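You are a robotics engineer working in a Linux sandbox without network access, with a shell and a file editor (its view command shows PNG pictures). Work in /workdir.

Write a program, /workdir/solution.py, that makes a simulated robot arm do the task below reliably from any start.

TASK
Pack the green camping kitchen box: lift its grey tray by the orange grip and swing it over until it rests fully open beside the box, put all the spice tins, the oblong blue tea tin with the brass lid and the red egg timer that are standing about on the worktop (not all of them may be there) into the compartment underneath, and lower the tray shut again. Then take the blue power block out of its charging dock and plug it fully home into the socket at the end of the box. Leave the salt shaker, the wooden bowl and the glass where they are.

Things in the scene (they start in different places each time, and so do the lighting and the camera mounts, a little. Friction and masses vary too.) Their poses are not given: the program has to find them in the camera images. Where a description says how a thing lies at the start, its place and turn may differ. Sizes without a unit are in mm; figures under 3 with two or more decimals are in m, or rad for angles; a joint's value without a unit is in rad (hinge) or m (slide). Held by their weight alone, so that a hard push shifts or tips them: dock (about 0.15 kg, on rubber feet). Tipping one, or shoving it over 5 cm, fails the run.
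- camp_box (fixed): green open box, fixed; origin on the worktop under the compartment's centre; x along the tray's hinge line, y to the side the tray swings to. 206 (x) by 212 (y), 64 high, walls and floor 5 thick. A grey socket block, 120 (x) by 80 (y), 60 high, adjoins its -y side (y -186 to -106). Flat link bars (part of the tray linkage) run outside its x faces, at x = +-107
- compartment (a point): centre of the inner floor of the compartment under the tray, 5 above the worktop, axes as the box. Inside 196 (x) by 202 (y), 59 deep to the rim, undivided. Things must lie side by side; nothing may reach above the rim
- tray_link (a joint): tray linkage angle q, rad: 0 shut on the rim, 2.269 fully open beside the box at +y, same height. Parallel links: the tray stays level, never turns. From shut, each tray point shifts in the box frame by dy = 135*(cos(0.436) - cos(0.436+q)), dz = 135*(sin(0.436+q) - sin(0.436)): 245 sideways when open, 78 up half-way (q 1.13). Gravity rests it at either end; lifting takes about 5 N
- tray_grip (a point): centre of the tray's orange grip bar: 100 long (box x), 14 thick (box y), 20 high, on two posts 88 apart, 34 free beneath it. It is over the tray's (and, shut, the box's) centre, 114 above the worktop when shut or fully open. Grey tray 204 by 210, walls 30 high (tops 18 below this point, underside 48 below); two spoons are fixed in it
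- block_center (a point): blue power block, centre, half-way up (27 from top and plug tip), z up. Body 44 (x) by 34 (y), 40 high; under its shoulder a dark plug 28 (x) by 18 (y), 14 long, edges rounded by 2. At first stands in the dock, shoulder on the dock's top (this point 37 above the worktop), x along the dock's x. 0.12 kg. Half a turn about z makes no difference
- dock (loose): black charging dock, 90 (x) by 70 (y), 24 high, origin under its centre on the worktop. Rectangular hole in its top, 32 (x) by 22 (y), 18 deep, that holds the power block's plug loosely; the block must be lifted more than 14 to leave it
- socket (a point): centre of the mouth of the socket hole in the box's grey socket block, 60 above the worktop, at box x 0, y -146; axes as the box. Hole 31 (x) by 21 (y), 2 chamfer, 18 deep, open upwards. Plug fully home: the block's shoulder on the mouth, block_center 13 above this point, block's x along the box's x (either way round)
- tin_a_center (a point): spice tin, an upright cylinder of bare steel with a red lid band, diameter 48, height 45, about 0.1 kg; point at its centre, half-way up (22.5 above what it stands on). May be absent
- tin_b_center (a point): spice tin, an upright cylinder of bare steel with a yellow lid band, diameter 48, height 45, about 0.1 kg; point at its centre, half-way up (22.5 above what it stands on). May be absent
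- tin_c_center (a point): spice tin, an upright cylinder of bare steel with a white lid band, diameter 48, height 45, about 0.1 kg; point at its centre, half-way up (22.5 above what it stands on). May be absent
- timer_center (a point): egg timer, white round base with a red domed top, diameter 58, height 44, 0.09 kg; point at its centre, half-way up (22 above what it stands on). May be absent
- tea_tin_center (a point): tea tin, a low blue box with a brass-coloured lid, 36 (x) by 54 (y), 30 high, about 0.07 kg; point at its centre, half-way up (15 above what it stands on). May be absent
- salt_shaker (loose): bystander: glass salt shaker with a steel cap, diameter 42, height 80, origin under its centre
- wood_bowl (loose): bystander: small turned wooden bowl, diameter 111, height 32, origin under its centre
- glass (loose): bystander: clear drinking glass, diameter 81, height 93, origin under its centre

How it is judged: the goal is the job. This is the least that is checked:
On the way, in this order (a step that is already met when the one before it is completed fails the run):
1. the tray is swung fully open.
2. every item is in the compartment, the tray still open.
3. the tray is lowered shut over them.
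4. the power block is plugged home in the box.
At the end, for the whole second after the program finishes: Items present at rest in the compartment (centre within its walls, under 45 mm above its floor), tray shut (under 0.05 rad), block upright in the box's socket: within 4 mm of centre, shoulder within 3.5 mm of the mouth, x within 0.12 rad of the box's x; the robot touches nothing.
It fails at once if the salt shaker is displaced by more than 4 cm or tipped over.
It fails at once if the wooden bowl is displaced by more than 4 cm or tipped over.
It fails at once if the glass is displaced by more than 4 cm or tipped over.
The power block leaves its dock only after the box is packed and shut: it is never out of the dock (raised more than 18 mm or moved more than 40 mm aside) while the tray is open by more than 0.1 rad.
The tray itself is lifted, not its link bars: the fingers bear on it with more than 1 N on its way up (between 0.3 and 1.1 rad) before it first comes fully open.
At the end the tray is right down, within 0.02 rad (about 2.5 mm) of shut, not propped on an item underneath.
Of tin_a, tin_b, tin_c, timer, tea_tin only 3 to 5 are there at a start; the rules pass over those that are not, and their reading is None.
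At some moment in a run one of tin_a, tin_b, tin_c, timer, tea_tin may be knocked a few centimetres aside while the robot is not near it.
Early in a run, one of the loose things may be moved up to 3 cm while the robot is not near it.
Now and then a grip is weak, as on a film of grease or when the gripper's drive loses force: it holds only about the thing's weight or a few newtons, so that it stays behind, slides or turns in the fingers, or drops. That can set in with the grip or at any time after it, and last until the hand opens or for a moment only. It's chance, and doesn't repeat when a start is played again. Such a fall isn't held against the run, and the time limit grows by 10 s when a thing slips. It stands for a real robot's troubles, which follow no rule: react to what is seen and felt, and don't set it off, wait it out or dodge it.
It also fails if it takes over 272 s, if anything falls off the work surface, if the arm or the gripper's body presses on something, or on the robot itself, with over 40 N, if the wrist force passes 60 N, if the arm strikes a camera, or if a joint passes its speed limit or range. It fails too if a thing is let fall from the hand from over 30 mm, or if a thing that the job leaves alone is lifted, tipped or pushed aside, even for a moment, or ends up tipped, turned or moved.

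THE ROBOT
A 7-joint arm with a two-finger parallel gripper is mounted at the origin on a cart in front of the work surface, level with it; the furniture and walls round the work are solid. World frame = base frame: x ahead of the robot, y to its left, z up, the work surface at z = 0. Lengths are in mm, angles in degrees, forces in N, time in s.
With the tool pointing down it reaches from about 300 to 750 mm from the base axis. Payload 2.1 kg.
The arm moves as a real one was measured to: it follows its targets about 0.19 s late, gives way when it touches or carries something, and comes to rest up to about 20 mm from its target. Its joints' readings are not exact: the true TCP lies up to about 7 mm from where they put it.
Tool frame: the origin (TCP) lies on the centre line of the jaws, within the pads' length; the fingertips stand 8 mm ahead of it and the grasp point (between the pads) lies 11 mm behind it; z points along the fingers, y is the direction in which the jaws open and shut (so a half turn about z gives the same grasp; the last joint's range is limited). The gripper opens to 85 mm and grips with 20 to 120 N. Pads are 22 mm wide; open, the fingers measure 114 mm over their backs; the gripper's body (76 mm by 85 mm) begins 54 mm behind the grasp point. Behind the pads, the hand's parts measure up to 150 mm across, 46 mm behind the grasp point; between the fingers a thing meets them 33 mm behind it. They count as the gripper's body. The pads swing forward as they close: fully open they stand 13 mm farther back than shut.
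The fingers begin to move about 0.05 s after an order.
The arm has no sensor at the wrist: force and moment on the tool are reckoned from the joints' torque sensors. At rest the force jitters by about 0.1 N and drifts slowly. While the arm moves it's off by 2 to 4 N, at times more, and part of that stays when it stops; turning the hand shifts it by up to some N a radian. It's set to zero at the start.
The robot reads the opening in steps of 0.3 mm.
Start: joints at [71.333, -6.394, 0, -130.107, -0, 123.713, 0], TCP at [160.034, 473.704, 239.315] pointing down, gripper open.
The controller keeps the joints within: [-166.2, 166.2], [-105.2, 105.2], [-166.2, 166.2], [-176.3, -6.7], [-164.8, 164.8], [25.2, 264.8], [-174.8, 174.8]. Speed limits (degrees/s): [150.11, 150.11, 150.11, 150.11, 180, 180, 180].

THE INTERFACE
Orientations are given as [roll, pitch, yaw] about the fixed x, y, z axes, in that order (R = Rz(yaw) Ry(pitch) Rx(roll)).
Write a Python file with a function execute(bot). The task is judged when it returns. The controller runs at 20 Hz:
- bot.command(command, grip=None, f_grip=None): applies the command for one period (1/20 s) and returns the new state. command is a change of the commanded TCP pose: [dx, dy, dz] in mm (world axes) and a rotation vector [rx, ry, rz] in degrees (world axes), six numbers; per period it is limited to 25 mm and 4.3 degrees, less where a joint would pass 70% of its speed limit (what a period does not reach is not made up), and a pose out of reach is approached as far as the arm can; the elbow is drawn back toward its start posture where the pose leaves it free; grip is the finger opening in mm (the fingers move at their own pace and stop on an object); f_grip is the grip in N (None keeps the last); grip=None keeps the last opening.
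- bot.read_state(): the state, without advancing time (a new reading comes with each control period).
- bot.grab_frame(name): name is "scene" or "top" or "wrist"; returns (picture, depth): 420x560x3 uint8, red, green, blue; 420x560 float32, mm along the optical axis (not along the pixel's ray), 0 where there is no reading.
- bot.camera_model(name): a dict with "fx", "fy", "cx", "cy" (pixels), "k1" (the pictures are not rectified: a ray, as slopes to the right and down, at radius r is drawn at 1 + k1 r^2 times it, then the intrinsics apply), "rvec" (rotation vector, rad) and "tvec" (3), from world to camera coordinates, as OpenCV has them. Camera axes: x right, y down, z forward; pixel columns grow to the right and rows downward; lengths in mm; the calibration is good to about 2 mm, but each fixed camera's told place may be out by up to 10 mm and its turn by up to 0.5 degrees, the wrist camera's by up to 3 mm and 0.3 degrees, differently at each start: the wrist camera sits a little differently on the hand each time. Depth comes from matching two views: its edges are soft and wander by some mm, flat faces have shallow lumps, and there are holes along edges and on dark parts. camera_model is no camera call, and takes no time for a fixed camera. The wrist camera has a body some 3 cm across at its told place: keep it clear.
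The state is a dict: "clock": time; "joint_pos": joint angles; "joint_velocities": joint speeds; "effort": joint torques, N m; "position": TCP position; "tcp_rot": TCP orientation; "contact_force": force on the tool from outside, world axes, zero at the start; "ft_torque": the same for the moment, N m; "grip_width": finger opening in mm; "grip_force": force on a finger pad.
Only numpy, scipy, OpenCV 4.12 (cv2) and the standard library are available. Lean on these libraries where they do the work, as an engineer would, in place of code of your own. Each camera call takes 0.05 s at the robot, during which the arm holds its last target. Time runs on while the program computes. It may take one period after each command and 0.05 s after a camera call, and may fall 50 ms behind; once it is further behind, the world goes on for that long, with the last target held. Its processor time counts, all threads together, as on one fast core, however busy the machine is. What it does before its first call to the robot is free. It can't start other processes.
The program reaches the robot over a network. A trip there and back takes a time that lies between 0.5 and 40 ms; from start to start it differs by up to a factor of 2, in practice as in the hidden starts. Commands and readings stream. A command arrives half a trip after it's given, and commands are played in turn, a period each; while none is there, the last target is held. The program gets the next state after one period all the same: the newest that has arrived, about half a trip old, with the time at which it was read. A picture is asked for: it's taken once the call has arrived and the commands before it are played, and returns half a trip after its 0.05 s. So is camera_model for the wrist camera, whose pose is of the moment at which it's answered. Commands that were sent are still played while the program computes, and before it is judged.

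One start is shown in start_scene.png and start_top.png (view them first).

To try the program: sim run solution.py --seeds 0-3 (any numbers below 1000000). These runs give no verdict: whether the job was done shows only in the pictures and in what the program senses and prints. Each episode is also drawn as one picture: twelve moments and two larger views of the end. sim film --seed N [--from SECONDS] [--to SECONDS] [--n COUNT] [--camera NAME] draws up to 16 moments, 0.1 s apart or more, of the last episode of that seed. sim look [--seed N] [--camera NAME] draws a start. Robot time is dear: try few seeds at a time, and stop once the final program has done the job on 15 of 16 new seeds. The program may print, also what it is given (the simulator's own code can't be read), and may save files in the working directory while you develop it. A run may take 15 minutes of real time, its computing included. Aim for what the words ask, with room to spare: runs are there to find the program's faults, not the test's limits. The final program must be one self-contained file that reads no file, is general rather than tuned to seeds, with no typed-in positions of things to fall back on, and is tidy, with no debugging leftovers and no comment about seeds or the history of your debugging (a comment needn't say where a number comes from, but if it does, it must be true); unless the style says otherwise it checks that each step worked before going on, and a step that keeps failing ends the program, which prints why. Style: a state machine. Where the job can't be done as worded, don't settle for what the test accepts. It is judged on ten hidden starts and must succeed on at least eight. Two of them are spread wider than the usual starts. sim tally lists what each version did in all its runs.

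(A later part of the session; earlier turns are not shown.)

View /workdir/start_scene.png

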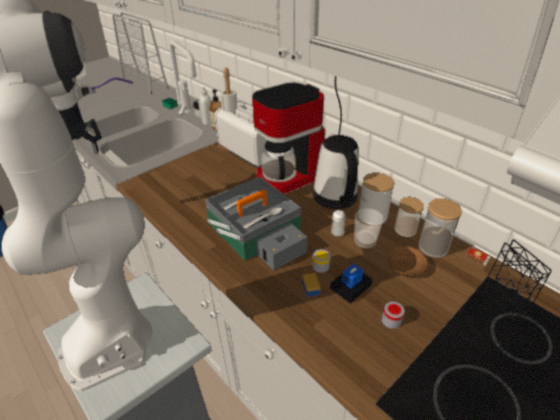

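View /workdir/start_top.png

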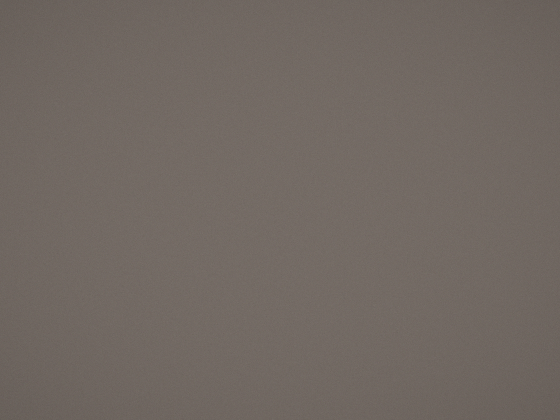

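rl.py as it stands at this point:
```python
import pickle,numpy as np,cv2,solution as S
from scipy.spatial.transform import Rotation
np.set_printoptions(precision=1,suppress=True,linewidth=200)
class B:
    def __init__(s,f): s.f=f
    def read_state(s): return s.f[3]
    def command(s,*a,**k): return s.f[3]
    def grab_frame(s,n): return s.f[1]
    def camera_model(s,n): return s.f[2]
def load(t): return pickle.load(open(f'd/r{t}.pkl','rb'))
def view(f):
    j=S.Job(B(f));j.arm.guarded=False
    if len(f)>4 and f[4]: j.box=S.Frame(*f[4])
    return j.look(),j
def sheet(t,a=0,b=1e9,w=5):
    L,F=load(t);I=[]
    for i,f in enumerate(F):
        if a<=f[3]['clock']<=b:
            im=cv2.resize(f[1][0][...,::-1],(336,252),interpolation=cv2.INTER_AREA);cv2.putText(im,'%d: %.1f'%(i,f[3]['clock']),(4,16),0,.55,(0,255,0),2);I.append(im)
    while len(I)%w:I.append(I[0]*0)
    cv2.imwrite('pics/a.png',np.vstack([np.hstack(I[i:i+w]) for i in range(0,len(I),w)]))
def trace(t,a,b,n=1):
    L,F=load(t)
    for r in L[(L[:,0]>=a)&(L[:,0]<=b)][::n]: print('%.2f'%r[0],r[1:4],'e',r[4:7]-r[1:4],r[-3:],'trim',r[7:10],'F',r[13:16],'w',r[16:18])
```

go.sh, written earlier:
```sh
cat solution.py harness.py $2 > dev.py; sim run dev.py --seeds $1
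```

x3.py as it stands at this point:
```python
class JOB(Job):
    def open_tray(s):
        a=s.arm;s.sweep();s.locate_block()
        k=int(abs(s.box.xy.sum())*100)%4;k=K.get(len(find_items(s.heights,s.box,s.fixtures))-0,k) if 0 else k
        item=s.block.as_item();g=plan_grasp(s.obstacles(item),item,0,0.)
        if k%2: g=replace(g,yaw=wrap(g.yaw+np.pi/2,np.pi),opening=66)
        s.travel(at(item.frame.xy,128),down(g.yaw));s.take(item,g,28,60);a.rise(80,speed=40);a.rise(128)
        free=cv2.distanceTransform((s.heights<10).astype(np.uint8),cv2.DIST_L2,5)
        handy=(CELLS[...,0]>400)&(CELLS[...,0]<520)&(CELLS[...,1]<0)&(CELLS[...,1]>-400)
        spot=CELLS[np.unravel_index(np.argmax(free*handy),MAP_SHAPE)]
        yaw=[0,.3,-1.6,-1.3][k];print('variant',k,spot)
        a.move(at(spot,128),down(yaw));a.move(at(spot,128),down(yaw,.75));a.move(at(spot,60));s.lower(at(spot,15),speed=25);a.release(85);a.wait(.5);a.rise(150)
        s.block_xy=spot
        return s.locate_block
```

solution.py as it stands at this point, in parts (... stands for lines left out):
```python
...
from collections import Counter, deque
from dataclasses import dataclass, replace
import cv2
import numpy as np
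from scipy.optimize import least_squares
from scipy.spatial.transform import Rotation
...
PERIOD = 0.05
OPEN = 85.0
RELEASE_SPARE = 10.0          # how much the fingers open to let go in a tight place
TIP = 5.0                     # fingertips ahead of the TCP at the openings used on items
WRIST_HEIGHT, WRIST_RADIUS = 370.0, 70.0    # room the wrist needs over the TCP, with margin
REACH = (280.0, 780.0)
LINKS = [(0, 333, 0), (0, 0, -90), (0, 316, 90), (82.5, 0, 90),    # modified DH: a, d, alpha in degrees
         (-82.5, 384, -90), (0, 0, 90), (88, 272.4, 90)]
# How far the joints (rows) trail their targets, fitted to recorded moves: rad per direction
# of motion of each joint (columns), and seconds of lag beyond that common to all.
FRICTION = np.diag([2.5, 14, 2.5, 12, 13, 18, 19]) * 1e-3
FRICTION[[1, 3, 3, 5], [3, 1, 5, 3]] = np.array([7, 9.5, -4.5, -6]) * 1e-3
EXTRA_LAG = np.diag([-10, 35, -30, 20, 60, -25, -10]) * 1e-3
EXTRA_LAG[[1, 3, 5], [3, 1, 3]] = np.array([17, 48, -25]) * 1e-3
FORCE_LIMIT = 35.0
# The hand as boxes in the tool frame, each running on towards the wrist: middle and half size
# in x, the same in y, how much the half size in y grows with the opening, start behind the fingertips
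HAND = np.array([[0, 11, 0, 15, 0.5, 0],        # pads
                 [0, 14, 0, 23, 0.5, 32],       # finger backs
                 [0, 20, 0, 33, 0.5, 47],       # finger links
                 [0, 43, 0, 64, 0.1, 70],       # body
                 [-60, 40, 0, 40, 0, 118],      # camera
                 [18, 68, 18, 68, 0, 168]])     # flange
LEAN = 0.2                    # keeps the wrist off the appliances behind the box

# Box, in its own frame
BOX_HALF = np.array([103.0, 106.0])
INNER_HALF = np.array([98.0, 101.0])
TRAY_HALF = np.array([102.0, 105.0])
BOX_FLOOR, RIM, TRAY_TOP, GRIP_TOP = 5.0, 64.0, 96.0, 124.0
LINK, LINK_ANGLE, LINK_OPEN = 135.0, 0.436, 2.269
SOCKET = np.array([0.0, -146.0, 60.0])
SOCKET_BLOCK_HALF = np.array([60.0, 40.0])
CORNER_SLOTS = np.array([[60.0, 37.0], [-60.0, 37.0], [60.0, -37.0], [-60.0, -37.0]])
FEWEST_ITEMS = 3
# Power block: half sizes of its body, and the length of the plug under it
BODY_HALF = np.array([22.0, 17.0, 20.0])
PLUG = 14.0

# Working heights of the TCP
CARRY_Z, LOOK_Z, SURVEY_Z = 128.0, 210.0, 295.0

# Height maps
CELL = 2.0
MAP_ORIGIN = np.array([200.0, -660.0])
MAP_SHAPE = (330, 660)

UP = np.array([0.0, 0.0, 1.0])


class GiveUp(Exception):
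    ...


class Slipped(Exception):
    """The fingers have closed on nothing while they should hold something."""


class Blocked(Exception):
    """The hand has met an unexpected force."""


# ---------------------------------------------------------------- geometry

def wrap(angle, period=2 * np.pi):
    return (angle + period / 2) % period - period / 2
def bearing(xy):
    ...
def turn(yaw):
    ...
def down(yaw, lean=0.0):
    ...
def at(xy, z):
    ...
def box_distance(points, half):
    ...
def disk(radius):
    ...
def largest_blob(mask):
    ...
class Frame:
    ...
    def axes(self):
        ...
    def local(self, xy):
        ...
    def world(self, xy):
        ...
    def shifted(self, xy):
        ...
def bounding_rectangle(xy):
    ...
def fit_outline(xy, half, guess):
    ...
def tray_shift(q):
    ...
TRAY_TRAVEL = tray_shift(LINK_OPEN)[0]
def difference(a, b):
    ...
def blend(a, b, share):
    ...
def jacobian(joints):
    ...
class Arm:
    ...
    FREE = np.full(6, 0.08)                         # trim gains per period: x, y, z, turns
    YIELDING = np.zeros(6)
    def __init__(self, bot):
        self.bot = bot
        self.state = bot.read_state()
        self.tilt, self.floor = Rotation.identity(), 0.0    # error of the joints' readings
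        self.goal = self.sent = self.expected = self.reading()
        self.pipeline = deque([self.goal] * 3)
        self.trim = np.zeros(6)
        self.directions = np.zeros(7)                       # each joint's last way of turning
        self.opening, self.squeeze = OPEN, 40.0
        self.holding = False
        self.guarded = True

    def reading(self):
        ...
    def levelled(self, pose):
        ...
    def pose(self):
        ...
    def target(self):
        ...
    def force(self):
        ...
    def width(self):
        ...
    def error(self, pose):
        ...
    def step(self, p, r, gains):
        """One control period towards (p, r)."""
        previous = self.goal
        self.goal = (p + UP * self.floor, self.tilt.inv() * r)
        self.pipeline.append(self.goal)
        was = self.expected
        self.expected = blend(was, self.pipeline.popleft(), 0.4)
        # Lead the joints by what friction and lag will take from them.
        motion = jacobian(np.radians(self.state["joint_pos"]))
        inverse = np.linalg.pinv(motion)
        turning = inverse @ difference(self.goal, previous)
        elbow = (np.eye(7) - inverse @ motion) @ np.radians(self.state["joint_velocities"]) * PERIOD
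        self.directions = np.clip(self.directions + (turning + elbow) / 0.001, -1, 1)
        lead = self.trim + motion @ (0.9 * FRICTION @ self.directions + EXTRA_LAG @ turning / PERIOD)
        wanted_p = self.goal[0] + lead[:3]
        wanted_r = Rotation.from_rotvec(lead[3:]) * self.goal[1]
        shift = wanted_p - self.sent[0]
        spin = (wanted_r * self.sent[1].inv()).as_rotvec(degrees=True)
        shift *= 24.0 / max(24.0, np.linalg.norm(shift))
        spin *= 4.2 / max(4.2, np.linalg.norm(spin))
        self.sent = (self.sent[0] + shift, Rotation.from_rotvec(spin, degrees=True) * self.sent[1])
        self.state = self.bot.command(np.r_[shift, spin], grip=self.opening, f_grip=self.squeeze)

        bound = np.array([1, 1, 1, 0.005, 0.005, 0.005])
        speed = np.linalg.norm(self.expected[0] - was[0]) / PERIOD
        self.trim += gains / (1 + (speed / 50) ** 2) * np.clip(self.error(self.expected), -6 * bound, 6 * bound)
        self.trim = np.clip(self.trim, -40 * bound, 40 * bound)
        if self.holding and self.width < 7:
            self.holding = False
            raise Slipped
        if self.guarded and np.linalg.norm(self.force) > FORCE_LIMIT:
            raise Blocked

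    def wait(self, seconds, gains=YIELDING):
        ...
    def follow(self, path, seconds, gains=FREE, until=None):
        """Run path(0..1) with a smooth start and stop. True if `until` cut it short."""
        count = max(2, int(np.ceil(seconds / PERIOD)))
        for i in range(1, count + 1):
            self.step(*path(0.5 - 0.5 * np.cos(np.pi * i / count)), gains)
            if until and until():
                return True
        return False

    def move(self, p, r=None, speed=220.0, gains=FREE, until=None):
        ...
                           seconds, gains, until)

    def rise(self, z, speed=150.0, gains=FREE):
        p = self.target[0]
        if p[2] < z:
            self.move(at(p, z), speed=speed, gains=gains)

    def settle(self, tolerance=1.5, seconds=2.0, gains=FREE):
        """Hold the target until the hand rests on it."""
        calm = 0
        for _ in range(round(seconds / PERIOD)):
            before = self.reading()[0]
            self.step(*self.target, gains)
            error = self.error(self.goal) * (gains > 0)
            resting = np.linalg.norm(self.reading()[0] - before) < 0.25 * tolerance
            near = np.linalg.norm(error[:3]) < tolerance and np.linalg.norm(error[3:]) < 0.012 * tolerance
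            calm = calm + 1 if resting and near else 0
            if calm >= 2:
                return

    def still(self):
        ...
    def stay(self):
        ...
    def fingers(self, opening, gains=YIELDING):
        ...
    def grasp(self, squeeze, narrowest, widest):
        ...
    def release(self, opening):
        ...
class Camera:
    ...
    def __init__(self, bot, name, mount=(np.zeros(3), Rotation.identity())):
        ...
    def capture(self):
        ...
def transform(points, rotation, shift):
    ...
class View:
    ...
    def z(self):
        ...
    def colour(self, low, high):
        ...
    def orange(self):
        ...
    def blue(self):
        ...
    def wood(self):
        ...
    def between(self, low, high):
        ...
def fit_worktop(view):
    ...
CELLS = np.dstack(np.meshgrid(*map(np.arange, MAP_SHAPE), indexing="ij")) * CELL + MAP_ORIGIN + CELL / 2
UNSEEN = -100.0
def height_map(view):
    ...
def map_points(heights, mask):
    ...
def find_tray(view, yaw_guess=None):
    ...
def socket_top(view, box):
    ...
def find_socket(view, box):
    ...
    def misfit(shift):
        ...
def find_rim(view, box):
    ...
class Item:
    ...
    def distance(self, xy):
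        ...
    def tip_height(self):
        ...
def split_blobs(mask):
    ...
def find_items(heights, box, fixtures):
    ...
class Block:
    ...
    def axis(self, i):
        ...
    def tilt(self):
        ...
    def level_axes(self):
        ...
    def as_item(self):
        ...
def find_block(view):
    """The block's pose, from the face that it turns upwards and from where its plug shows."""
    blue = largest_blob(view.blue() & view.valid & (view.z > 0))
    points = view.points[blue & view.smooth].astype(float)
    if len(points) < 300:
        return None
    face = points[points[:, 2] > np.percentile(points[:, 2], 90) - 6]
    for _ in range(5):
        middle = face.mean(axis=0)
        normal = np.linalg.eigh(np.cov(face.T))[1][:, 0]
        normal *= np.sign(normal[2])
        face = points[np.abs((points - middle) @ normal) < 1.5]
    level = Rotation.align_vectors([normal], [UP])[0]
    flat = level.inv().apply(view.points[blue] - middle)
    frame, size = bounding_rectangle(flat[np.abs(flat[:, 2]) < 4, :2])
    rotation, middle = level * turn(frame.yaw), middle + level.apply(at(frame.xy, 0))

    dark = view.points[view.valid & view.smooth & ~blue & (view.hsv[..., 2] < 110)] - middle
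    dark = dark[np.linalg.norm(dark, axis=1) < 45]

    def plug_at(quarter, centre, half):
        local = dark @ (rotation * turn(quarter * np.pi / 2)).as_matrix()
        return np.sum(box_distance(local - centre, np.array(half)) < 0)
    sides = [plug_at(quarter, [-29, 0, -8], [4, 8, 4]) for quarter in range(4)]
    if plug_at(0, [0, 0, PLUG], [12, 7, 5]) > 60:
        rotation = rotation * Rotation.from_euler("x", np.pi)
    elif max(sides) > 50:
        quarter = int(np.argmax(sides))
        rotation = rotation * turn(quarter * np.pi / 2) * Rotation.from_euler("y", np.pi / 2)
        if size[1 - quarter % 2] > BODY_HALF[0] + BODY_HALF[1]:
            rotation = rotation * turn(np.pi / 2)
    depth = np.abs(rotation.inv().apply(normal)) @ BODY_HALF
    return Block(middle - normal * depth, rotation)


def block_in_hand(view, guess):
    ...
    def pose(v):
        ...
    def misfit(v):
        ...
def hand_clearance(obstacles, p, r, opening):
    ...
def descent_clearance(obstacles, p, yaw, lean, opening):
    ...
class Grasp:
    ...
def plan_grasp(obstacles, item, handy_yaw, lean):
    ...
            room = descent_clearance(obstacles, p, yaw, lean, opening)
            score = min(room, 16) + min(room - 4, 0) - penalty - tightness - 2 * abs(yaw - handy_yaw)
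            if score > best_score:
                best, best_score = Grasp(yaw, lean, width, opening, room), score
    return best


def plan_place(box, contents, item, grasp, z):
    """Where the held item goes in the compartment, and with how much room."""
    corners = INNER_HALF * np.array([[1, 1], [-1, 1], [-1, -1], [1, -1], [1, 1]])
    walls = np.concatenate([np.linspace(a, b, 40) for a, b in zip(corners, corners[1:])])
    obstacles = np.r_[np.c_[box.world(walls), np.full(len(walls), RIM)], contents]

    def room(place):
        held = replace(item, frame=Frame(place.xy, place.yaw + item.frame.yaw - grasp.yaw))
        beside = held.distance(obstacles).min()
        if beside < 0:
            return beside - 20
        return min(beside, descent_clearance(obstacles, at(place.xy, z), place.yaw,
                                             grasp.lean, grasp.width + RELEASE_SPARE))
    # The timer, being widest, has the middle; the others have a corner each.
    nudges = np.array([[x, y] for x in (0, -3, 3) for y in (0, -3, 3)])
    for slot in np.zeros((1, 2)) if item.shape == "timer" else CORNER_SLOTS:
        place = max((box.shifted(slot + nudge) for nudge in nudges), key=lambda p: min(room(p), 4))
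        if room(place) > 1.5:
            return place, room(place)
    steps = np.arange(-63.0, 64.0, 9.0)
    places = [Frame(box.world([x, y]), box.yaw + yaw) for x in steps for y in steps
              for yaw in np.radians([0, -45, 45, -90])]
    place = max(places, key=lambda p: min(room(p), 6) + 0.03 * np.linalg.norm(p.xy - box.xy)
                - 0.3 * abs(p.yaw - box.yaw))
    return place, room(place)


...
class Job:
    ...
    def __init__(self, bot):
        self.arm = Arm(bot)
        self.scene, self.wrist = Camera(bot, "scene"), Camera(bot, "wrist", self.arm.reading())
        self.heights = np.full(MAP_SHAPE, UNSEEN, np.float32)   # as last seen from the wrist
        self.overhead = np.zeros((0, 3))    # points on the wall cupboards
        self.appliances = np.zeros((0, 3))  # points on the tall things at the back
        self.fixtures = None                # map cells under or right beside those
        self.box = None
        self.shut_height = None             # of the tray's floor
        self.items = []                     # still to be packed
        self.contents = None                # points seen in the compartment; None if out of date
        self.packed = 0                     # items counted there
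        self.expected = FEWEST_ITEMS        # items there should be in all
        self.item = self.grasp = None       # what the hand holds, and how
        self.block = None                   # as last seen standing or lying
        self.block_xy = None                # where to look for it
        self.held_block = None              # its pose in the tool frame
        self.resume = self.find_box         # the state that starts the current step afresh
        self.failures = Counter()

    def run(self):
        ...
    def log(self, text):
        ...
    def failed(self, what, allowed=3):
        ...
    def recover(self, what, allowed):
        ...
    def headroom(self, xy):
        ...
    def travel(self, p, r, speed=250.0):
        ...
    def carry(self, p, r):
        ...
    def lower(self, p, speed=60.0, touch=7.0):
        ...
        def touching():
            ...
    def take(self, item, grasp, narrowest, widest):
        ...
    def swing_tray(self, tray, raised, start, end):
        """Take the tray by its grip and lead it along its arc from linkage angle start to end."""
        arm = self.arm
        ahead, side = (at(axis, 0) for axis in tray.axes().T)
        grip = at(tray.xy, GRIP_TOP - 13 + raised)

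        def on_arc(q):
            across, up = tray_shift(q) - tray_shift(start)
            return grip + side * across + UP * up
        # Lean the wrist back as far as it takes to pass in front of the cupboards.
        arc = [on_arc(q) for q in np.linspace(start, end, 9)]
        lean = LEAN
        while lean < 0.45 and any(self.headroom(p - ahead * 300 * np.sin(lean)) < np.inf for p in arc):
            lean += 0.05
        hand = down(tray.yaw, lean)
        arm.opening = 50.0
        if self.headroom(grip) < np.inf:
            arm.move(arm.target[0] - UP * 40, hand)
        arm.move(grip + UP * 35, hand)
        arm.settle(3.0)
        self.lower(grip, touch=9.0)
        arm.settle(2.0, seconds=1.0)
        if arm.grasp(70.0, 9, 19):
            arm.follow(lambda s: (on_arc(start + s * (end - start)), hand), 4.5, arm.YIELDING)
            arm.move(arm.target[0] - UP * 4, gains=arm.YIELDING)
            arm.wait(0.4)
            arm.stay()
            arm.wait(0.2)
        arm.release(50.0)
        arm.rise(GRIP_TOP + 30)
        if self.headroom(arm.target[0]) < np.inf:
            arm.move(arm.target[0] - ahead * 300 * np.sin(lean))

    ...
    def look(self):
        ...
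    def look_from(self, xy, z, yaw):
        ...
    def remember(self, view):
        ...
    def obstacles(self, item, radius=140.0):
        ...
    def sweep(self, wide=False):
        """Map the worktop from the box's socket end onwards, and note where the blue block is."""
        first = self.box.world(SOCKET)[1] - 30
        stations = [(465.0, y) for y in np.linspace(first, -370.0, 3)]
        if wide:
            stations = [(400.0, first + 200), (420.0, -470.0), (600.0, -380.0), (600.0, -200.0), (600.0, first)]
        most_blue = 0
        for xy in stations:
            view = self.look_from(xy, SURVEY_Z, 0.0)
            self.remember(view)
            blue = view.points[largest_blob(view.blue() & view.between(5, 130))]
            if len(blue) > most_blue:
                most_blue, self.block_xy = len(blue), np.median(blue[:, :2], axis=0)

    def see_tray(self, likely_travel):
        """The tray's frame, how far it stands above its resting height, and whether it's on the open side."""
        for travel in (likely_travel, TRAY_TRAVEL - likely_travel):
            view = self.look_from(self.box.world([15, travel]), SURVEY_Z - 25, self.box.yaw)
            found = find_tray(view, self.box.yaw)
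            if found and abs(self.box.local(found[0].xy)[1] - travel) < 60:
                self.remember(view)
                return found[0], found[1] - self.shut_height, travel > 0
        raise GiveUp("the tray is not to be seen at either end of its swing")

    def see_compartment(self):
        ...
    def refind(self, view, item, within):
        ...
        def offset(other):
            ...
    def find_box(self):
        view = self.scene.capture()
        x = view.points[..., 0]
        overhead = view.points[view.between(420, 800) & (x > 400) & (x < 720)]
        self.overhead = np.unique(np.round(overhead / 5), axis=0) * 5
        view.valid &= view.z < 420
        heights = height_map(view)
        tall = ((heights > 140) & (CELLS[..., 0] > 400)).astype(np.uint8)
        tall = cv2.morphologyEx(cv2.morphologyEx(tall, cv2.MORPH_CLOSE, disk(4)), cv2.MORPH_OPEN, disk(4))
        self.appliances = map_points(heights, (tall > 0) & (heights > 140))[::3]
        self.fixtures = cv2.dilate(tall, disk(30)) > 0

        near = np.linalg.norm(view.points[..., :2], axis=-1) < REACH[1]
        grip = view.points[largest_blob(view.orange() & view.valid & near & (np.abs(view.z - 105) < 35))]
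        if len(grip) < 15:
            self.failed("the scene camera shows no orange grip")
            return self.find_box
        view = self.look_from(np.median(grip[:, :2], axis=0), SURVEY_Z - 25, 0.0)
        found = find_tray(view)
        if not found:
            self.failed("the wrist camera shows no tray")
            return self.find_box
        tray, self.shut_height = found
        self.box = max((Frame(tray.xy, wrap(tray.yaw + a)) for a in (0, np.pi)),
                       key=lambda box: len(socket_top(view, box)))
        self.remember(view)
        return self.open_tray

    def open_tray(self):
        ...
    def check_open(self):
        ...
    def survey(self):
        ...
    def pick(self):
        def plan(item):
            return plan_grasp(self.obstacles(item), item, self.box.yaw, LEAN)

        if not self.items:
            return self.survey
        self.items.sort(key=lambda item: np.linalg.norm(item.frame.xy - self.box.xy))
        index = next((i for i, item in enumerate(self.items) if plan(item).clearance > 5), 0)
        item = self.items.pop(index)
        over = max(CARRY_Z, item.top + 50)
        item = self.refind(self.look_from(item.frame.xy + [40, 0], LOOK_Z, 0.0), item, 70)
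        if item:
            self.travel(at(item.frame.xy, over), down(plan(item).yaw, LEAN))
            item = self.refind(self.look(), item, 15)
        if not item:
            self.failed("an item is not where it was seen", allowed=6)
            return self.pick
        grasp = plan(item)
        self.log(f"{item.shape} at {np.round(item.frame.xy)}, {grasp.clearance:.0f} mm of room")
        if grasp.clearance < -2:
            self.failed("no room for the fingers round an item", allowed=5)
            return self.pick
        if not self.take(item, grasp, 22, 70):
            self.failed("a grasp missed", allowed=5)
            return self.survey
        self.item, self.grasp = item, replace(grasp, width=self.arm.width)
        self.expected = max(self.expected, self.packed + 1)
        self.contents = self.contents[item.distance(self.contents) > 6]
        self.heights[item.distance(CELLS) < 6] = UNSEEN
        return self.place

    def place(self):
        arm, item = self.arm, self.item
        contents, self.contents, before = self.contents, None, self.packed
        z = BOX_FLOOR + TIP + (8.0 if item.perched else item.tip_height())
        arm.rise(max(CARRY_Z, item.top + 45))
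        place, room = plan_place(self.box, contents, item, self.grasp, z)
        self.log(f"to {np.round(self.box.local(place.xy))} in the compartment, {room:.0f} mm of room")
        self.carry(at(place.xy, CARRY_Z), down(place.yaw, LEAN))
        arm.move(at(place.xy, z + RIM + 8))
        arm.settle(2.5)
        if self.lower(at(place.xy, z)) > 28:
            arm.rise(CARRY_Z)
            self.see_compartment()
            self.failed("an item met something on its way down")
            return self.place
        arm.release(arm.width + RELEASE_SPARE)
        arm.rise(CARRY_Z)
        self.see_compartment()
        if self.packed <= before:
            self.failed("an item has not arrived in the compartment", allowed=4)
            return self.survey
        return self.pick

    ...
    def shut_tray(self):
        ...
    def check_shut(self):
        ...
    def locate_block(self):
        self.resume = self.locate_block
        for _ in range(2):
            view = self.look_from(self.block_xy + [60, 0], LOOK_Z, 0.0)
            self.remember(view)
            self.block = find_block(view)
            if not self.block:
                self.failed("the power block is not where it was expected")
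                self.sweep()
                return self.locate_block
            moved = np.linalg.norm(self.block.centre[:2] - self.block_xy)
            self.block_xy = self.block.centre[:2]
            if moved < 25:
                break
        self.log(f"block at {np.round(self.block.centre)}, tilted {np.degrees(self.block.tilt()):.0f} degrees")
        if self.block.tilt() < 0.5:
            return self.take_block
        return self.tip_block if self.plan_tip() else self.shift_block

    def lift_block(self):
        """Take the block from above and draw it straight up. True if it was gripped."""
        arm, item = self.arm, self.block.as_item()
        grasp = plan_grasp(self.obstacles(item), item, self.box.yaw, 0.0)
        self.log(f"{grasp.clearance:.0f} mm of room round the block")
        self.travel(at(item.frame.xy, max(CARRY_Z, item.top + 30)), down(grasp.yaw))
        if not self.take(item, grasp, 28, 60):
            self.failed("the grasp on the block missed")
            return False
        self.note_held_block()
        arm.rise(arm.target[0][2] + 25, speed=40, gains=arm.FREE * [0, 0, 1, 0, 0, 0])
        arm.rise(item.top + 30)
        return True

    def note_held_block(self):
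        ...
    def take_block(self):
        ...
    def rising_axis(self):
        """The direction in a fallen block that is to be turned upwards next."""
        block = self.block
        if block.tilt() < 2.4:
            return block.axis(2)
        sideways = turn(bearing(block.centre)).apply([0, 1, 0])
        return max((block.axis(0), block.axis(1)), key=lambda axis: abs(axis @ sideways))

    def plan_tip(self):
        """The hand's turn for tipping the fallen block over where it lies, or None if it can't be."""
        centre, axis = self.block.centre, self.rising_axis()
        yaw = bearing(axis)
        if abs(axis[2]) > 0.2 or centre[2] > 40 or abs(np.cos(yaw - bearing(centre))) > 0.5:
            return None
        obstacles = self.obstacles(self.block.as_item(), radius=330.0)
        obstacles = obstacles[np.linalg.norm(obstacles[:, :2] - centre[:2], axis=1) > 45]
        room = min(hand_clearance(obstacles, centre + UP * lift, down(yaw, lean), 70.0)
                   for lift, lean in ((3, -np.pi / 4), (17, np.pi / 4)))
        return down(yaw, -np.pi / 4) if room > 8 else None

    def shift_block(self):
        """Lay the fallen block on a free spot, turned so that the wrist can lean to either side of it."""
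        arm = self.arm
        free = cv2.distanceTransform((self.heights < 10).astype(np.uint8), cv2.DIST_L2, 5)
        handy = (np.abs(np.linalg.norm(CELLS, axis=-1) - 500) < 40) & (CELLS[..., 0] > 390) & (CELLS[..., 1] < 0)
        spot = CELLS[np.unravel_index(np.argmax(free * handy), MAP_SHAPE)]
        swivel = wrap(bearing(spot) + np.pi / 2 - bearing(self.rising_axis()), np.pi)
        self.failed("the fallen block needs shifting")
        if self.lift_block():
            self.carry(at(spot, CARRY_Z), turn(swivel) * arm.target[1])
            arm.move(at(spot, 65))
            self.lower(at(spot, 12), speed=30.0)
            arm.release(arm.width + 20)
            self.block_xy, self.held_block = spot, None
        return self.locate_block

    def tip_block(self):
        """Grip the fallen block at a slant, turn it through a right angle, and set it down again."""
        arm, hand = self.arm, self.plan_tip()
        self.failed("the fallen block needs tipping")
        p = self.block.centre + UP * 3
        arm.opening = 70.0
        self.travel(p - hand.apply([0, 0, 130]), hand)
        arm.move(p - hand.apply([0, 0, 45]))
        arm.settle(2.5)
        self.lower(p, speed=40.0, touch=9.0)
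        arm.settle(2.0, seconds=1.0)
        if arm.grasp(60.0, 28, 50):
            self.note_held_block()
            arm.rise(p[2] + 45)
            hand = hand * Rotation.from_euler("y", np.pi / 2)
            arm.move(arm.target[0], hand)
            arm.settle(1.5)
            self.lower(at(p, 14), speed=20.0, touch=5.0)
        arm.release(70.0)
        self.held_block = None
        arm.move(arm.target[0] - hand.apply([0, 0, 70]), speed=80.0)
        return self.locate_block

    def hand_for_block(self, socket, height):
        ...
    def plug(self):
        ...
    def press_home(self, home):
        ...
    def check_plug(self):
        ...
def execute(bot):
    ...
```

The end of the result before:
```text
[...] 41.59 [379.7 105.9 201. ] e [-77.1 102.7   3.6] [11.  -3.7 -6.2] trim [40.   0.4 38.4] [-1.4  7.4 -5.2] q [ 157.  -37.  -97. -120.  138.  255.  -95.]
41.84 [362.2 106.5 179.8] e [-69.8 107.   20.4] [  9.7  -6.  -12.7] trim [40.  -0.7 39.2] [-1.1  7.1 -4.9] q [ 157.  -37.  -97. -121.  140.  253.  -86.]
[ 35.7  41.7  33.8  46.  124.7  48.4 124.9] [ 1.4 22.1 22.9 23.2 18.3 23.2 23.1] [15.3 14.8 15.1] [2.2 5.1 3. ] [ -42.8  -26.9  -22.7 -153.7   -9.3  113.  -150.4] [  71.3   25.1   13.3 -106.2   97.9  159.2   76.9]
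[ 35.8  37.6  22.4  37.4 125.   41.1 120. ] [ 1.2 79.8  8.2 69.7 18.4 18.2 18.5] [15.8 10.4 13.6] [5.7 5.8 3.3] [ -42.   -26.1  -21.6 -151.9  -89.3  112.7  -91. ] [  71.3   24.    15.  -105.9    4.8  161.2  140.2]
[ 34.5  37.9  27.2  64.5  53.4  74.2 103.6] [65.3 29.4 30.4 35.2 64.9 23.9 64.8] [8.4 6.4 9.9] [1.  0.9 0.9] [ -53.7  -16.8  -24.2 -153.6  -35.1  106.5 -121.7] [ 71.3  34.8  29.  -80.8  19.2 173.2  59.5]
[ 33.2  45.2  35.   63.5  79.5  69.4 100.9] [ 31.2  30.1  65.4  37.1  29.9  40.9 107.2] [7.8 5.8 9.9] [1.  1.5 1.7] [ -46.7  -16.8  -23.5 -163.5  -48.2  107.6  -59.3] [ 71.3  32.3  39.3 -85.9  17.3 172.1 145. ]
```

```bash
cd /workdir; python3 - <<'E'
s=open('solution.py').read()
def R(a,b):
    global s
    assert s.count(a)==1,a
    s=s.replace(a,b)
def B(a,b,new):
    global s
    i=s.index(a);j=s.index(b,i);s=s[:i]+new+s[j:]
R("""    dark = view.points[view.valid & view.smooth & ~blue & (view.hsv[..., 2] < 110)] - middle
    dark = dark[np.linalg.norm(dark, axis=1) < 45]
""","""    near = view.points[view.valid & view.smooth & ~blue] - middle
    near = near[np.linalg.norm(near, axis=1) < 45]
""")
R("local = dark @","local = near @")
R("        self.opening, self.squeeze =","        self.joint_speed = 0.0                              # of the fastest joint, as planned\n        self.opening, self.squeeze =")
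R("        elbow = (np.eye","        self.joint_speed = np.abs(turning).max() / PERIOD\n        elbow = (np.eye")
B("        count = max(2, int(np.ceil(seconds","    def move","""        phase, pace = 0.0, 1.0
        while phase < 1:
            phase = min(1.0, phase + pace * PERIOD / max(seconds, 2 * PERIOD))
            self.step(*path(0.5 - 0.5 * np.cos(np.pi * phase)), gains)
            pace = np.clip(pace * JOINT_SPEED / max(self.joint_speed, 0.8 * JOINT_SPEED), 0.2, 1.0)
            if until and until():
                return True
        return False

""")
R("FORCE_LIMIT = 35.0\n","JOINT_SPEED = 1.4             # rad/s; moves slow down to stay under it\nFORCE_LIMIT = 35.0\n")
B("    def settle(self","    def stay",'''    def settle(self, tolerance, seconds=2.0):
        """Hold the target until the hand rests on it."""
        calm = 0
        for i in range(round(seconds / PERIOD)):
            before = self.reading()[0]
            self.step(*self.target, self.FREE)
            resting = np.linalg.norm(self.reading()[0] - before) < 0.25 * tolerance
            calm = calm + 1 if resting and not self.off_target(tolerance) else 0
            if calm >= 2:
                return
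            if i == 12:
                self.catch_up()
        if self.off_target(12.0):
            raise Blocked

    def still(self):
        """Let the hand come to rest, near its target."""
        places = deque(maxlen=3)
        for i in range(20):
            self.step(*self.target, self.FREE * (i < 3))
            places.append(self.reading()[0])
            if i >= 5 and np.linalg.norm(np.ptp(places, axis=0)) < 0.6:
                break
        self.catch_up()

    def off_target(self, tolerance):
        error = self.error(self.goal)
        return np.linalg.norm(error[:3]) > tolerance or np.linalg.norm(error[3:]) > 0.012 * tolerance

    def catch_up(self):
        """Order again what the controller has left out at a joint's limit of speed or range."""
        if self.off_target(15.0) and np.linalg.norm(self.force) < FORCE_LIMIT / 2:
            error = self.error(self.goal)
            self.sent = (self.sent[0] - error[:3], Rotation.from_rotvec(-error[3:]) * self.sent[1])
            self.wait(1.0)

''')
R('"""The hand has met an unexpected force."""','"""The hand has met an unexpected force, or can\'t get to its target."""')
R("def plan_place(box, contents, item, grasp, z):","def plan_place(box, others, item, grasp, z):")
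R("np.full(len(walls), RIM)], contents]","np.full(len(walls), RIM)], others]")
R("plan_place(self.box, contents, item, self.grasp, z)","plan_place(self.box, np.r_[contents, self.behind_box], item, self.grasp, z)")
R("        self.fixtures = None ","        self.behind_box = None              # those of them that the wrist comes near\n        self.lean = 0.0                     # with which the hand works at the box\n        self.fixtures = None ")
R("# map cells under or right beside those","# map cells under or right beside tall things")
R("""        self.appliances = map_points(heights, (tall > 0) & (heights > 140))[::3]
""","""        points = view.points[view.between(140, 420) & (x > 560) & (x < 820)]
        self.appliances = np.unique(np.round(points / 8), axis=0) * 8 - [SCENE_ERROR, 0, 0]
""")
R("# Height maps\n","# Cameras and height maps\nSCENE_ERROR = 10.0            # margin for the scene camera's calibration\n")
R("""        self.remember(view)
        return self.open_tray""","""        self.remember(view)
        self.behind_box = self.appliances[np.linalg.norm(self.appliances[:, :2] - self.box.xy, axis=1) < 230]
        room = min(hand_clearance(self.behind_box, at(xy, 20), down(self.box.yaw), OPEN)
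                   for xy in self.box.world(CORNER_SLOTS))
        self.lean = LEAN if room < 10 else 0.0
        return self.open_tray""")
R("        lean = LEAN\n        while","        lean = self.lean\n        while")
R("""            return plan_grasp(self.obstacles(item), item, self.box.yaw, LEAN)
""","""            lean = self.lean if np.linalg.norm(item.frame.xy) > LEAN_REACH else 0.0
            return plan_grasp(self.obstacles(item), item, self.box.yaw, lean)
""")
R("self.travel(at(item.frame.xy, over), down(plan(item).yaw, LEAN))","grasp = plan(item)\n            self.travel(at(item.frame.xy, over), down(grasp.yaw, grasp.lean))")
R("down(place.yaw, LEAN)","down(place.yaw, self.grasp.lean)")
R("behind the box\n","behind the box\nLEAN_REACH = 410.0            # nearer to the base than this, the elbow can't fold enough to lean\n")
B("    def plan_tip(self):","        self.failed(\"the fallen block needs shifting\")",'''    def room_to_tip(self, xy, yaw):
        """Clearance of the hand, leaning to either side, for tipping the block over at xy."""
        obstacles = self.obstacles(self.block.as_item(), radius=700.0)
        obstacles = obstacles[np.linalg.norm(obstacles[:, :2] - self.block_xy, axis=1) > 45]
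        return min(hand_clearance(obstacles, at(xy, z), down(yaw, lean), 70.0)
                   for z, lean in ((20, -np.pi / 4), (34, np.pi / 4)))

    def can_tip(self):
        """True if the fallen block lies flat on the worktop, across the arm, with room on both sides."""
        centre, axis = self.block.centre, self.rising_axis()
        return (abs(axis[2]) < 0.2 and centre[2] < 40 and 400 < np.linalg.norm(centre[:2]) < 620
                and abs(np.cos(bearing(axis) - bearing(centre))) < 0.4
                and self.room_to_tip(centre, bearing(axis)) > 6)

    def shift_block(self):
        """Lay the fallen block where it can be tipped over."""
        arm, axis = self.arm, bearing(self.rising_axis())

        def swivel_for(xy):
            return wrap(bearing(xy) + np.pi / 2 - axis, np.pi)

        def merit(xy):
            taken = CELLS[(self.heights > 10) & (np.linalg.norm(CELLS - self.block_xy, axis=-1) > 45)]
            return min(self.room_to_tip(xy, axis + swivel_for(xy)), np.linalg.norm(taken - xy, axis=1).min() - 50)
        spot = max((radius * np.array([np.cos(a), np.sin(a)]) for radius in (440, 490, 540)
                    for a in np.radians(np.arange(-42, 0, 7)) if radius * np.cos(a) > 360), key=merit)
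        swivel = swivel_for(spot)
''')
R("self.tip_block if self.plan_tip() else","self.tip_block if self.can_tip() else")
R("arm, hand = self.arm, self.plan_tip()","arm, hand = self.arm, down(bearing(self.rising_axis()), -np.pi / 4)")
R("        self.note_held_block()\n        arm.rise(arm.target","        self.note_held_block()\n        self.heights[item.distance(CELLS) < PLUG] = UNSEEN\n        arm.rise(arm.target")
open('solution.py','w').write(s)
E
cat > t.py <<'E'
from rl import *
for t,I in(('817454',(5,6,8,9)),('854040',(5,6,7,10)),('820617',(5,6,7,8,10,11)),('853539',(27,29)),('798068',(-3,-1))):
  L,F=load(t)
  for i in I:
    v,j=view(F[i]);b=S.find_block(v);print(t,i,b.centre,np.degrees(b.tilt()).round(),np.round(b.axis(2),1),b.as_item().size,b.as_item().top)
for t in('817454','854040','820617','798068','839750'):
  L,F=load(t);j=S.Job(B(F[0]));v=view(F[1])[0];j.look_from=lambda *a:v;j.find_box();print(j.box,j.lean,len(j.appliances),len(j.behind_box),j.behind_box.min(0) if len(j.behind_box) else 0)
E
python3 t.py
python3 - <<'E'
s=open('/workdir/x3.py').read()
s=s.replace("yaw=[0,.3,-1.6,-1.3][k]","yaw=bearing(spot)+[1.9,1.4,-1.6,-1.0][k]").replace("(CELLS[...,0]>400)&(CELLS[...,0]<520)","(CELLS[...,0]>420)&(CELLS[...,0]<520)")
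open('/workdir/x3.py','w').write(s)
E
```

```text
817454 5 [ 543.1 -235.2   44.2] 1.0 [-0.  0.  1.] [44. 34.] 64.20300575190358
817454 6 [ 398.9 -253.4   16.9] 90.0 [-1.  -0.3  0. ] [44. 40.] 33.91439783340937
817454 8 [ 473.6 -131.3   77. ] 90.0 [ 0.  1. -0.] [44. 40.] 93.9510006395779
817454 9 [ 473.1 -130.7   76.9] 90.0 [ 0.  1. -0.] [44. 40.] 93.91318616872724
854040 5 [ 438.4 -231.    44.2] 1.0 [0. 0. 1.] [44. 34.] 64.1686198515986
854040 6 [368.1 -75.8  21.9] 90.0 [-1.  0. -0.] [40. 34.] 43.90930169655881
854040 7 [367.8 -75.8  22. ] 90.0 [-1. -0. -0.] [40. 34.] 44.007094099929134
854040 10 [321.3 108.3  21.9] 89.0 [ 0.4 -0.9  0. ] [40. 34.] 43.874213358220274
820617 5 [ 563.9 -132.5   44.2] 1.0 [0. 0. 1.] [44. 34.] 64.17226577600462
820617 6 [ 406.7 -379.    21.9] 90.0 [0. 1. 0.] [40. 34.] 43.89673471219423
820617 7 [ 439.6 -158.7   21.9] 90.0 [ 0.3  0.9 -0. ] [40. 34.] 43.94001038837539
820617 8 [ 394.4 -373.    22. ] 90.0 [ 0.7  0.7 -0. ] [40. 34.] 44.00011649000688
820617 10 [429.7 -38.   82. ] 90.0 [1. 0. 0.] [40. 34.] 104.00557875652014
820617 11 [429.1 -38.1  82. ] 90.0 [ 1.  0. -0.] [40. 34.] 103.95716189692806
853539 27 [565.6 -90.9  44.5] 0.0 [-0.  0.  1.] [44. 34.] 64.51687800816808
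853539 29 [493.6  69.3  80.3] 0.0 [-0.  0.  1.] [44. 34.] 100.33595435838004
798068 -3 [ 574.  -234.5   44.4] 1.0 [-0.  0.  1.] [44. 34.] 64.36481967565119
798068 -1 [485.4  47.1  80.1] 0.0 [-0.  0.  1.] [44. 34.] 100.14145726617159
Frame(xy=array([472.4,  20.4]), yaw=np.float64(-0.000544176612360836)) 0.0 2395 46 [638. 144. 224.]
Frame(xy=array([508.5, 209.5]), yaw=np.float64(-0.09375391186818982)) 0.2 3054 781 [630. 136. 144.]
Frame(xy=array([427.2, 113.1]), yaw=np.float64(0.032202476016651715)) 0.0 2186 139 [630. 160. 208.]
Frame(xy=array([500.9, 195.4]), yaw=np.float64(-0.07903372776158646)) 0.2 2486 693 [638. 144. 144.]
Frame(xy=array([469. , 212.6]), yaw=np.float64(-0.10184385206939206)) 0.2 2245 517 [622. 144. 144.]
```

```bash
cd /workdir; time sh go.sh 20-22 x3.py
```

```text
seed 20: ran (66.18 s, 0.64 s of it while the program computed)
  peaks (forces smoothed over 0.04 s; joint_speed as a share of its limit): {'wrist_N': 9.26, 'joint_speed': 0.6}
  printed:
       0.0 s  find_box
       3.1 s  open_tray
       9.2 s  block at [ 543. -235.   44.], tilted 1 degrees
    variant 1 [ 421. -249.]
      23.8 s  locate_block
      26.1 s  block at [ 419. -260.   17.], tilted 90 degrees
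      26.1 s  shift_block
      26.1 s  the fallen block needs shifting
      26.1 s  15 mm of room round the block
      36.0 s  locate_block
      38.7 s  block at [ 403. -281.   17.], tilted 90 degrees
      38.7 s  shift_block
      38.7 s  the fallen block needs shifting
      38.7 s  5 mm of room round the block
      49.7 s  locate_block
      52.3 s  block at [ 403. -282.   17.], tilted 90 degrees
      52.3 s  shift_block
      52.3 s  the fallen block needs shifting
      52.3 s  5 mm of room round the block
      62.1 s  locate_block
      64.7 s  block at [ 402. -283.   17.], tilted 90 degrees
      64.7 s  shift_block
      64.7 s  the fallen block needs shifting
    Giving up: the fallen block needs shifting (4 times)
    tag 817454 box Frame(xy=array([472.27250043,  20.50164073]), yaw=np.float64(-0.000280246190210498))
seed 21: ran (84.72 s, 0.33 s of it while the program computed)
  peaks (forces smoothed over 0.04 s; joint_speed as a share of its limit): {'wrist_N': 14.7, 'joint_speed': 0.67}
  printed:
       0.0 s  find_box
       2.6 s  open_tray
       9.3 s  block at [ 439. -231.   44.], tilted 1 degrees
    variant 1 [421. -59.]
      21.1 s  locate_block
      23.6 s  block at [424. -68.  17.], tilted 90 degrees
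      23.6 s  shift_block
      23.6 s  the fallen block needs shifting
      23.6 s  16 mm of room round the block
      34.5 s  locate_block
      36.7 s  block at [ 366. -327.   17.], tilted 90 degrees
      36.7 s  shift_block
      36.7 s  the fallen block needs shifting
      36.7 s  5 mm of room round the block
      47.5 s  locate_block
      49.7 s  block at [ 365. -329.   17.], tilted 90 degrees
      49.7 s  tip_block
      49.7 s  the fallen block needs tipping
      64.1 s  locate_block
      68.0 s  block at [ 354. -339.   34.], tilted 0 degrees
      68.0 s  take_block
      68.0 s  52 mm of room round the block
      72.9 s  plug
      75.8 s  held [-0.4  0.3  3.1] was [0.  0.  3.1] pitch 0.2 socket [  -2.7 -146.7]
      79.9 s  short 0.0 [-0.2  0.1  5.7] [ 0.4 -1.4 -0.2]
      81.2 s  pressed [ 1.3  0.  -0.3] [-4.7 -2.4 14.4]
      82.2 s  check_plug
      83.4 s  block 2.9 mm off centre, -0.3 mm proud, tilted 0.01
      83.4 s  done
    tag 854040 box Frame(xy=array([508.52437292, 209.29177691]), yaw=np.float64(-0.09070656466215876))
seed 22: ran (75.62 s, 0.2 s of it while the program computed)
  peaks (forces smoothed over 0.04 s; joint_speed as a share of its limit): {'wrist_N': 16.58, 'joint_speed': 0.68}
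  printed:
       0.0 s  find_box
       2.6 s  open_tray
       9.2 s  block at [ 564. -132.   44.], tilted 0 degrees
    variant 1 [ 429. -157.]
      23.9 s  locate_block
      26.3 s  block at [ 429. -171.   17.], tilted 90 degrees
      26.3 s  shift_block
      26.3 s  the fallen block needs shifting
      26.3 s  15 mm of room round the block
      36.5 s  locate_block
      38.7 s  block at [ 367. -329.   17.], tilted 90 degrees
      38.7 s  tip_block
      38.7 s  the fallen block needs tipping
      53.1 s  locate_block
      57.1 s  block at [ 360. -337.   34.], tilted 0 degrees
      57.1 s  take_block
      57.1 s  46 mm of room round the block
      62.1 s  plug
      64.8 s  held [-0.   0.1  2.9] was [ 0.3 -0.   3. ] pitch 0.1 socket [  -2.5 -147.7]
      70.4 s  short 0.0 [-0.9  0.8  5.9] [-1.1  1.7 -0.4]
      71.7 s  pressed [ 1.3  0.1 -0.1] [-5.9  2.9 16. ]
      72.8 s  check_plug
      74.3 s  block 4.2 mm off centre, -0.1 mm proud, tilted 0.00
      74.3 s  done
    tag 820617 box Frame(xy=array([427.2439367 , 113.17051823]), yaw=np.float64(0.0328257413657882))
seed 20 drawn, picture: /workdir/pics/film_16_20.png
seed 21 drawn, picture: /workdir/pics/film_16_21.png
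seed 22 drawn, picture: /workdir/pics/film_16_22.png
3 run

real	2m42.725s
user	0m0.046s
sys	0m0.013s
```

```bash
cd /workdir; sed -i 's/self.room_to_tip(centre, bearing(axis)) > 6/self.room_to_tip(centre, bearing(axis)) > 3/' solution.py; time sh go.sh 30-35 > o30.txt; grep -vE ' s  (pick|place|find_box|open_tray|check_open|shut_tray|check_shut|take_block|plug|check_plug|locate_block)$|drawn' o30.txt
```

```text
seed 30: ran (122.86 s, 0.28 s of it while the program computed)
  peaks (forces smoothed over 0.04 s; joint_speed as a share of its limit): {'wrist_N': 15.59, 'joint_speed': 0.47}
  printed:
      14.4 s  survey
      21.1 s  0 packed, to pack: ['tin', 'tin', 'timer', 'oblong']
      24.7 s  oblong at [ 498. -134.], 13 mm of room
      29.2 s  to [57. 34.] in the compartment, 2 mm of room
      40.0 s  tin at [ 424. -214.], 41 mm of room
      44.6 s  to [-60.  37.] in the compartment, 8 mm of room
      56.3 s  tin at [ 333. -306.], 87 mm of room
      61.0 s  to [ 57. -40.] in the compartment, 2 mm of room
      72.7 s  timer at [ 466. -330.], 19 mm of room
      77.5 s  to [0. 0.] in the compartment, 9 mm of room
      85.6 s  survey
      90.0 s  4 packed, to pack: []
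     105.3 s  tray 0.0 mm above shut
     107.5 s  block at [ 537. -256.   44.], tilted 0 degrees
     107.5 s  15 mm of room round the block
     114.1 s  held [-0.4  0.1  1.2] was [-0.6  0.   1.5] pitch 0.2 socket [  -2.3 -146.2]
     117.8 s  short 0.0 [-0.2 -0.   5.5] [ 1.6  0.9 -1.5]
     119.0 s  pressed [1.8 0.2 3.4] [-2.6  0.6 14.4]
     121.5 s  block 2.4 mm off centre, -0.3 mm proud, tilted 0.00
     121.5 s  done
    tag 803595 box Frame(xy=array([462.77873862, 111.18111938]), yaw=np.float64(0.01627655205081531))
seed 31: stopped at 118.44 s: the program stopped with an error, or used up its computing time (118.44 s, 0.25 s of it while the program computed)
  peaks (forces smoothed over 0.04 s; joint_speed as a share of its limit): {'wrist_N': 9.46, 'joint_speed': 0.43}
  printed:
    Traceback (most recent call last):
      File "/workdir/dev.py", line 1356, in execute
        pickle.dump((np.array(spy.log),spy.fr),open('d/r%s.pkl'%tag,'wb'))
        ~~~~~~~~~~~^^^^^^^^^^^^^^^^^^^^^^^^^^^^^^^^^^^^^^^^^^^^^^^^^^^^^^^
    OSError: [Errno 27] File too large
      14.1 s  survey
      20.9 s  0 packed, to pack: ['tin', 'tin', 'tin', 'oblong']
      23.8 s  tin at [ 387. -268.], 30 mm of room
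      28.1 s  to [60. 37.] in the compartment, 8 mm of room
      39.7 s  oblong at [ 586. -257.], -14 mm of room
      39.7 s  no room for the fingers round an item
      43.1 s  tin at [ 450. -345.], 55 mm of room
      47.9 s  to [-60.  37.] in the compartment, 8 mm of room
      60.1 s  tin at [ 546. -365.], 39 mm of room
      65.5 s  to [ 60. -37.] in the compartment, 8 mm of room
      73.8 s  survey
      78.6 s  3 packed, to pack: ['oblong']
      81.9 s  oblong at [ 586. -257.], -15 mm of room
      81.9 s  no room for the fingers round an item
      81.9 s  survey
      87.7 s  3 packed, to pack: ['oblong']
      91.1 s  oblong at [ 586. -257.], -14 mm of room
      91.1 s  no room for the fingers round an item
      91.1 s  survey
      96.8 s  3 packed, to pack: ['oblong']
     100.2 s  oblong at [ 586. -257.], -15 mm of room
     100.2 s  no room for the fingers round an item
     100.2 s  survey
     106.0 s  3 packed, to pack: ['oblong']
     109.3 s  oblong at [ 586. -257.], -14 mm of room
     109.3 s  no room for the fingers round an item
     109.3 s  survey
     115.0 s  3 packed, to pack: ['oblong']
     118.4 s  oblong at [ 587. -257.], -14 mm of room
     118.4 s  no room for the fingers round an item
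    Giving up: no room for the fingers round an item (6 times)
    tag 829877 box Frame(xy=array([431.81363751, 156.04211967]), yaw=np.float64(-0.010477798779482406))
seed 32: ran (147.12 s, 0.25 s of it while the program computed)
  peaks (forces smoothed over 0.04 s; joint_speed as a share of its limit): {'wrist_N': 13.17, 'joint_speed': 0.47}
  printed:
      14.1 s  survey
      21.0 s  0 packed, to pack: ['timer', 'oblong', 'tin', 'tin', 'tin']
      23.6 s  oblong at [ 396. -173.], 55 mm of room
      28.0 s  to [60. 37.] in the compartment, 9 mm of room
      40.1 s  tin at [ 504. -281.], 32 mm of room
      45.5 s  to [-60.  37.] in the compartment, 8 mm of room
      57.7 s  tin at [ 430. -327.], 32 mm of room
      62.6 s  to [ 60. -37.] in the compartment, 8 mm of room
      74.9 s  tin at [ 488. -417.], 103 mm of room
      80.0 s  to [-60. -37.] in the compartment, 6 mm of room
      93.6 s  timer at [ 318. -436.], 17 mm of room
      99.6 s  to [0. 0.] in the compartment, 12 mm of room
     108.4 s  survey
     113.5 s  5 packed, to pack: []
     129.3 s  tray -0.0 mm above shut
     131.6 s  block at [ 517. -104.   44.], tilted 1 degrees
     131.6 s  14 mm of room round the block
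     138.0 s  held [1.5 0.6 0.8] was [-0.3  0.   1.6] pitch 0.2 socket [  -1.8 -146.2]
     142.1 s  short 0.0 [-0.3  0.2  5.6] [-2.9  2.3 -1.4]
     143.3 s  pressed [1.4 0.8 0.1] [-7.8  0.8 13.2]
     145.8 s  block 1.3 mm off centre, 0.1 mm proud, tilted 0.01
     145.8 s  done
    tag 803169 box Frame(xy=array([450.68287784, 244.90907386]), yaw=np.float64(-0.04814155157492604))
seed 33: ran (139.99 s, 0.37 s of it while the program computed)
  peaks (forces smoothed over 0.04 s; joint_speed as a share of its limit): {'wrist_N': 13.47, 'joint_speed': 0.58}
  printed:
      14.8 s  survey
      22.2 s  0 packed, to pack: ['oblong', 'tin', 'timer', 'tin', 'oblong']
      25.1 s  timer at [ 447. -267.], 16 mm of room
      29.9 s  to [0. 0.] in the compartment, 32 mm of room
      42.1 s  oblong at [ 590. -305.], 35 mm of room
      46.9 s  to [60. 37.] in the compartment, 9 mm of room
      59.0 s  tin at [ 312. -297.], 34 mm of room
      63.1 s  to [-60.  37.] in the compartment, 4 mm of room
      74.3 s  tin at [ 377. -360.], 63 mm of room
      78.3 s  to [ 60. -37.] in the compartment, 4 mm of room
      90.7 s  tin at [ 484. -401.], 125 mm of room
      95.3 s  to [-27. -63.] in the compartment, 10 mm of room
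     103.8 s  survey
     108.4 s  5 packed, to pack: []
     123.4 s  tray 0.0 mm above shut
     125.3 s  block at [ 548. -188.   44.], tilted 1 degrees
     125.3 s  14 mm of room round the block
     131.3 s  held [0.3 0.1 1.7] was [-0.3  0.   1.9] pitch 0.4 socket [  -1.9 -145.9]
     134.8 s  short 0.0 [-0.1  0.3  5.7] [ 1.  -0.2 -0.1]
     136.2 s  pressed [ 1.9  0.2 -0.6] [-3.4  0.2 13.5]
     138.7 s  block 1.5 mm off centre, -0.3 mm proud, tilted 0.01
     138.7 s  done
    tag 838498 box Frame(xy=array([509.54924386,  73.21528533]), yaw=np.float64(-0.06312705805988227))
seed 34: ran (126.82 s, 0.4 s of it while the program computed)
  peaks (forces smoothed over 0.04 s; joint_speed as a share of its limit): {'wrist_N': 12.14, 'joint_speed': 0.47}
  printed:
      14.4 s  survey
      21.4 s  0 packed, to pack: ['oblong', 'tin', 'tin', 'timer']
      24.4 s  timer at [ 546. -206.], 17 mm of room
      29.1 s  to [0. 0.] in the compartment, 35 mm of room
      39.9 s  tin at [ 454. -251.], 30 mm of room
      44.2 s  to [60. 37.] in the compartment, 8 mm of room
      56.1 s  oblong at [ 409. -350.], 35 mm of room
      60.3 s  to [-60.  37.] in the compartment, 9 mm of room
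      73.3 s  tin at [ 520. -405.], 89 mm of room
      77.7 s  to [ 60. -37.] in the compartment, 5 mm of room
      85.4 s  survey
      90.3 s  4 packed, to pack: []
     106.1 s  tray 0.0 mm above shut
     108.8 s  block at [564. -79.  44.], tilted 0 degrees
     108.8 s  15 mm of room round the block
     117.1 s  held [3.1 1.4 1.5] was [0.3 0.  1.5] pitch 0.0 socket [  -2.4 -146.2]
     121.5 s  short 0.0 [-0.5  0.1  5.6] [ 0.6  0.7 -0.4]
     122.9 s  pressed [ 2.7  0.6 -4.2] [-2.9  0.1 11.7]
     125.5 s  block 2.5 mm off centre, -0.3 mm proud, tilted 0.00
     125.5 s  done
    tag 826705 box Frame(xy=array([463.27525006, 179.89180588]), yaw=np.float64(0.030310834225790194))
seed 35: ran (168.74 s, 0.54 s of it while the program computed)
  peaks (forces smoothed over 0.04 s; joint_speed as a share of its limit): {'wrist_N': 14.0, 'joint_speed': 0.48}
  printed:
      14.5 s  survey
      21.4 s  0 packed, to pack: ['oblong', 'tin', 'timer', 'tin', 'tin']
      24.5 s  tin at [ 570. -283.], 27 mm of room
      29.0 s  to [60. 37.] in the compartment, 4 mm of room
      29.2 s  the grip slipped
      29.2 s  survey
      37.6 s  0 packed, to pack: ['oblong', 'tin', 'timer', 'tin', 'tin']
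      40.7 s  tin at [ 571. -285.], 27 mm of room
      45.2 s  to [60. 37.] in the compartment, 4 mm of room
      58.1 s  tin at [ 380. -305.], 16 mm of room
      63.1 s  to [-60.  37.] in the compartment, 4 mm of room
      70.2 s  the hand was blocked
      70.2 s  survey
      76.8 s  2 packed, to pack: ['oblong', 'timer', 'tin']
      79.6 s  timer at [ 471. -320.], 25 mm of room
      84.3 s  to [ 3. -0.] in the compartment, 5 mm of room
      97.4 s  tin at [ 528. -397.], 18 mm of room
     102.2 s  to [ 60. -37.] in the compartment, 4 mm of room
     114.9 s  oblong at [ 342. -385.], 23 mm of room
     119.6 s  to [-60. -37.] in the compartment, 7 mm of room
     128.0 s  survey
     133.0 s  5 packed, to pack: []
     148.5 s  tray 0.0 mm above shut
     151.5 s  block at [ 480. -181.   44.], tilted 1 degrees
     151.5 s  14 mm of room round the block
     159.7 s  held [ 3.  -0.2  1.8] was [0.7 0.  2.1] pitch 0.1 socket [  -2.6 -146.1]
     163.8 s  short 0.0 [-0.1  0.   5.6] [-1.9  0.9 -1.7]
     165.2 s  pressed [ 1.6 -0.  -0.1] [-6.4  0.7 12.2]
     167.4 s  block 1.8 mm off centre, 0.0 mm proud, tilted 0.01
     167.4 s  done
    tag 795384 box Frame(xy=array([503.54120233, 208.25202234]), yaw=np.float64(0.09468450732527488))
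6 run

real	9m53.283s
user	0m0.043s
sys	0m0.000s
```

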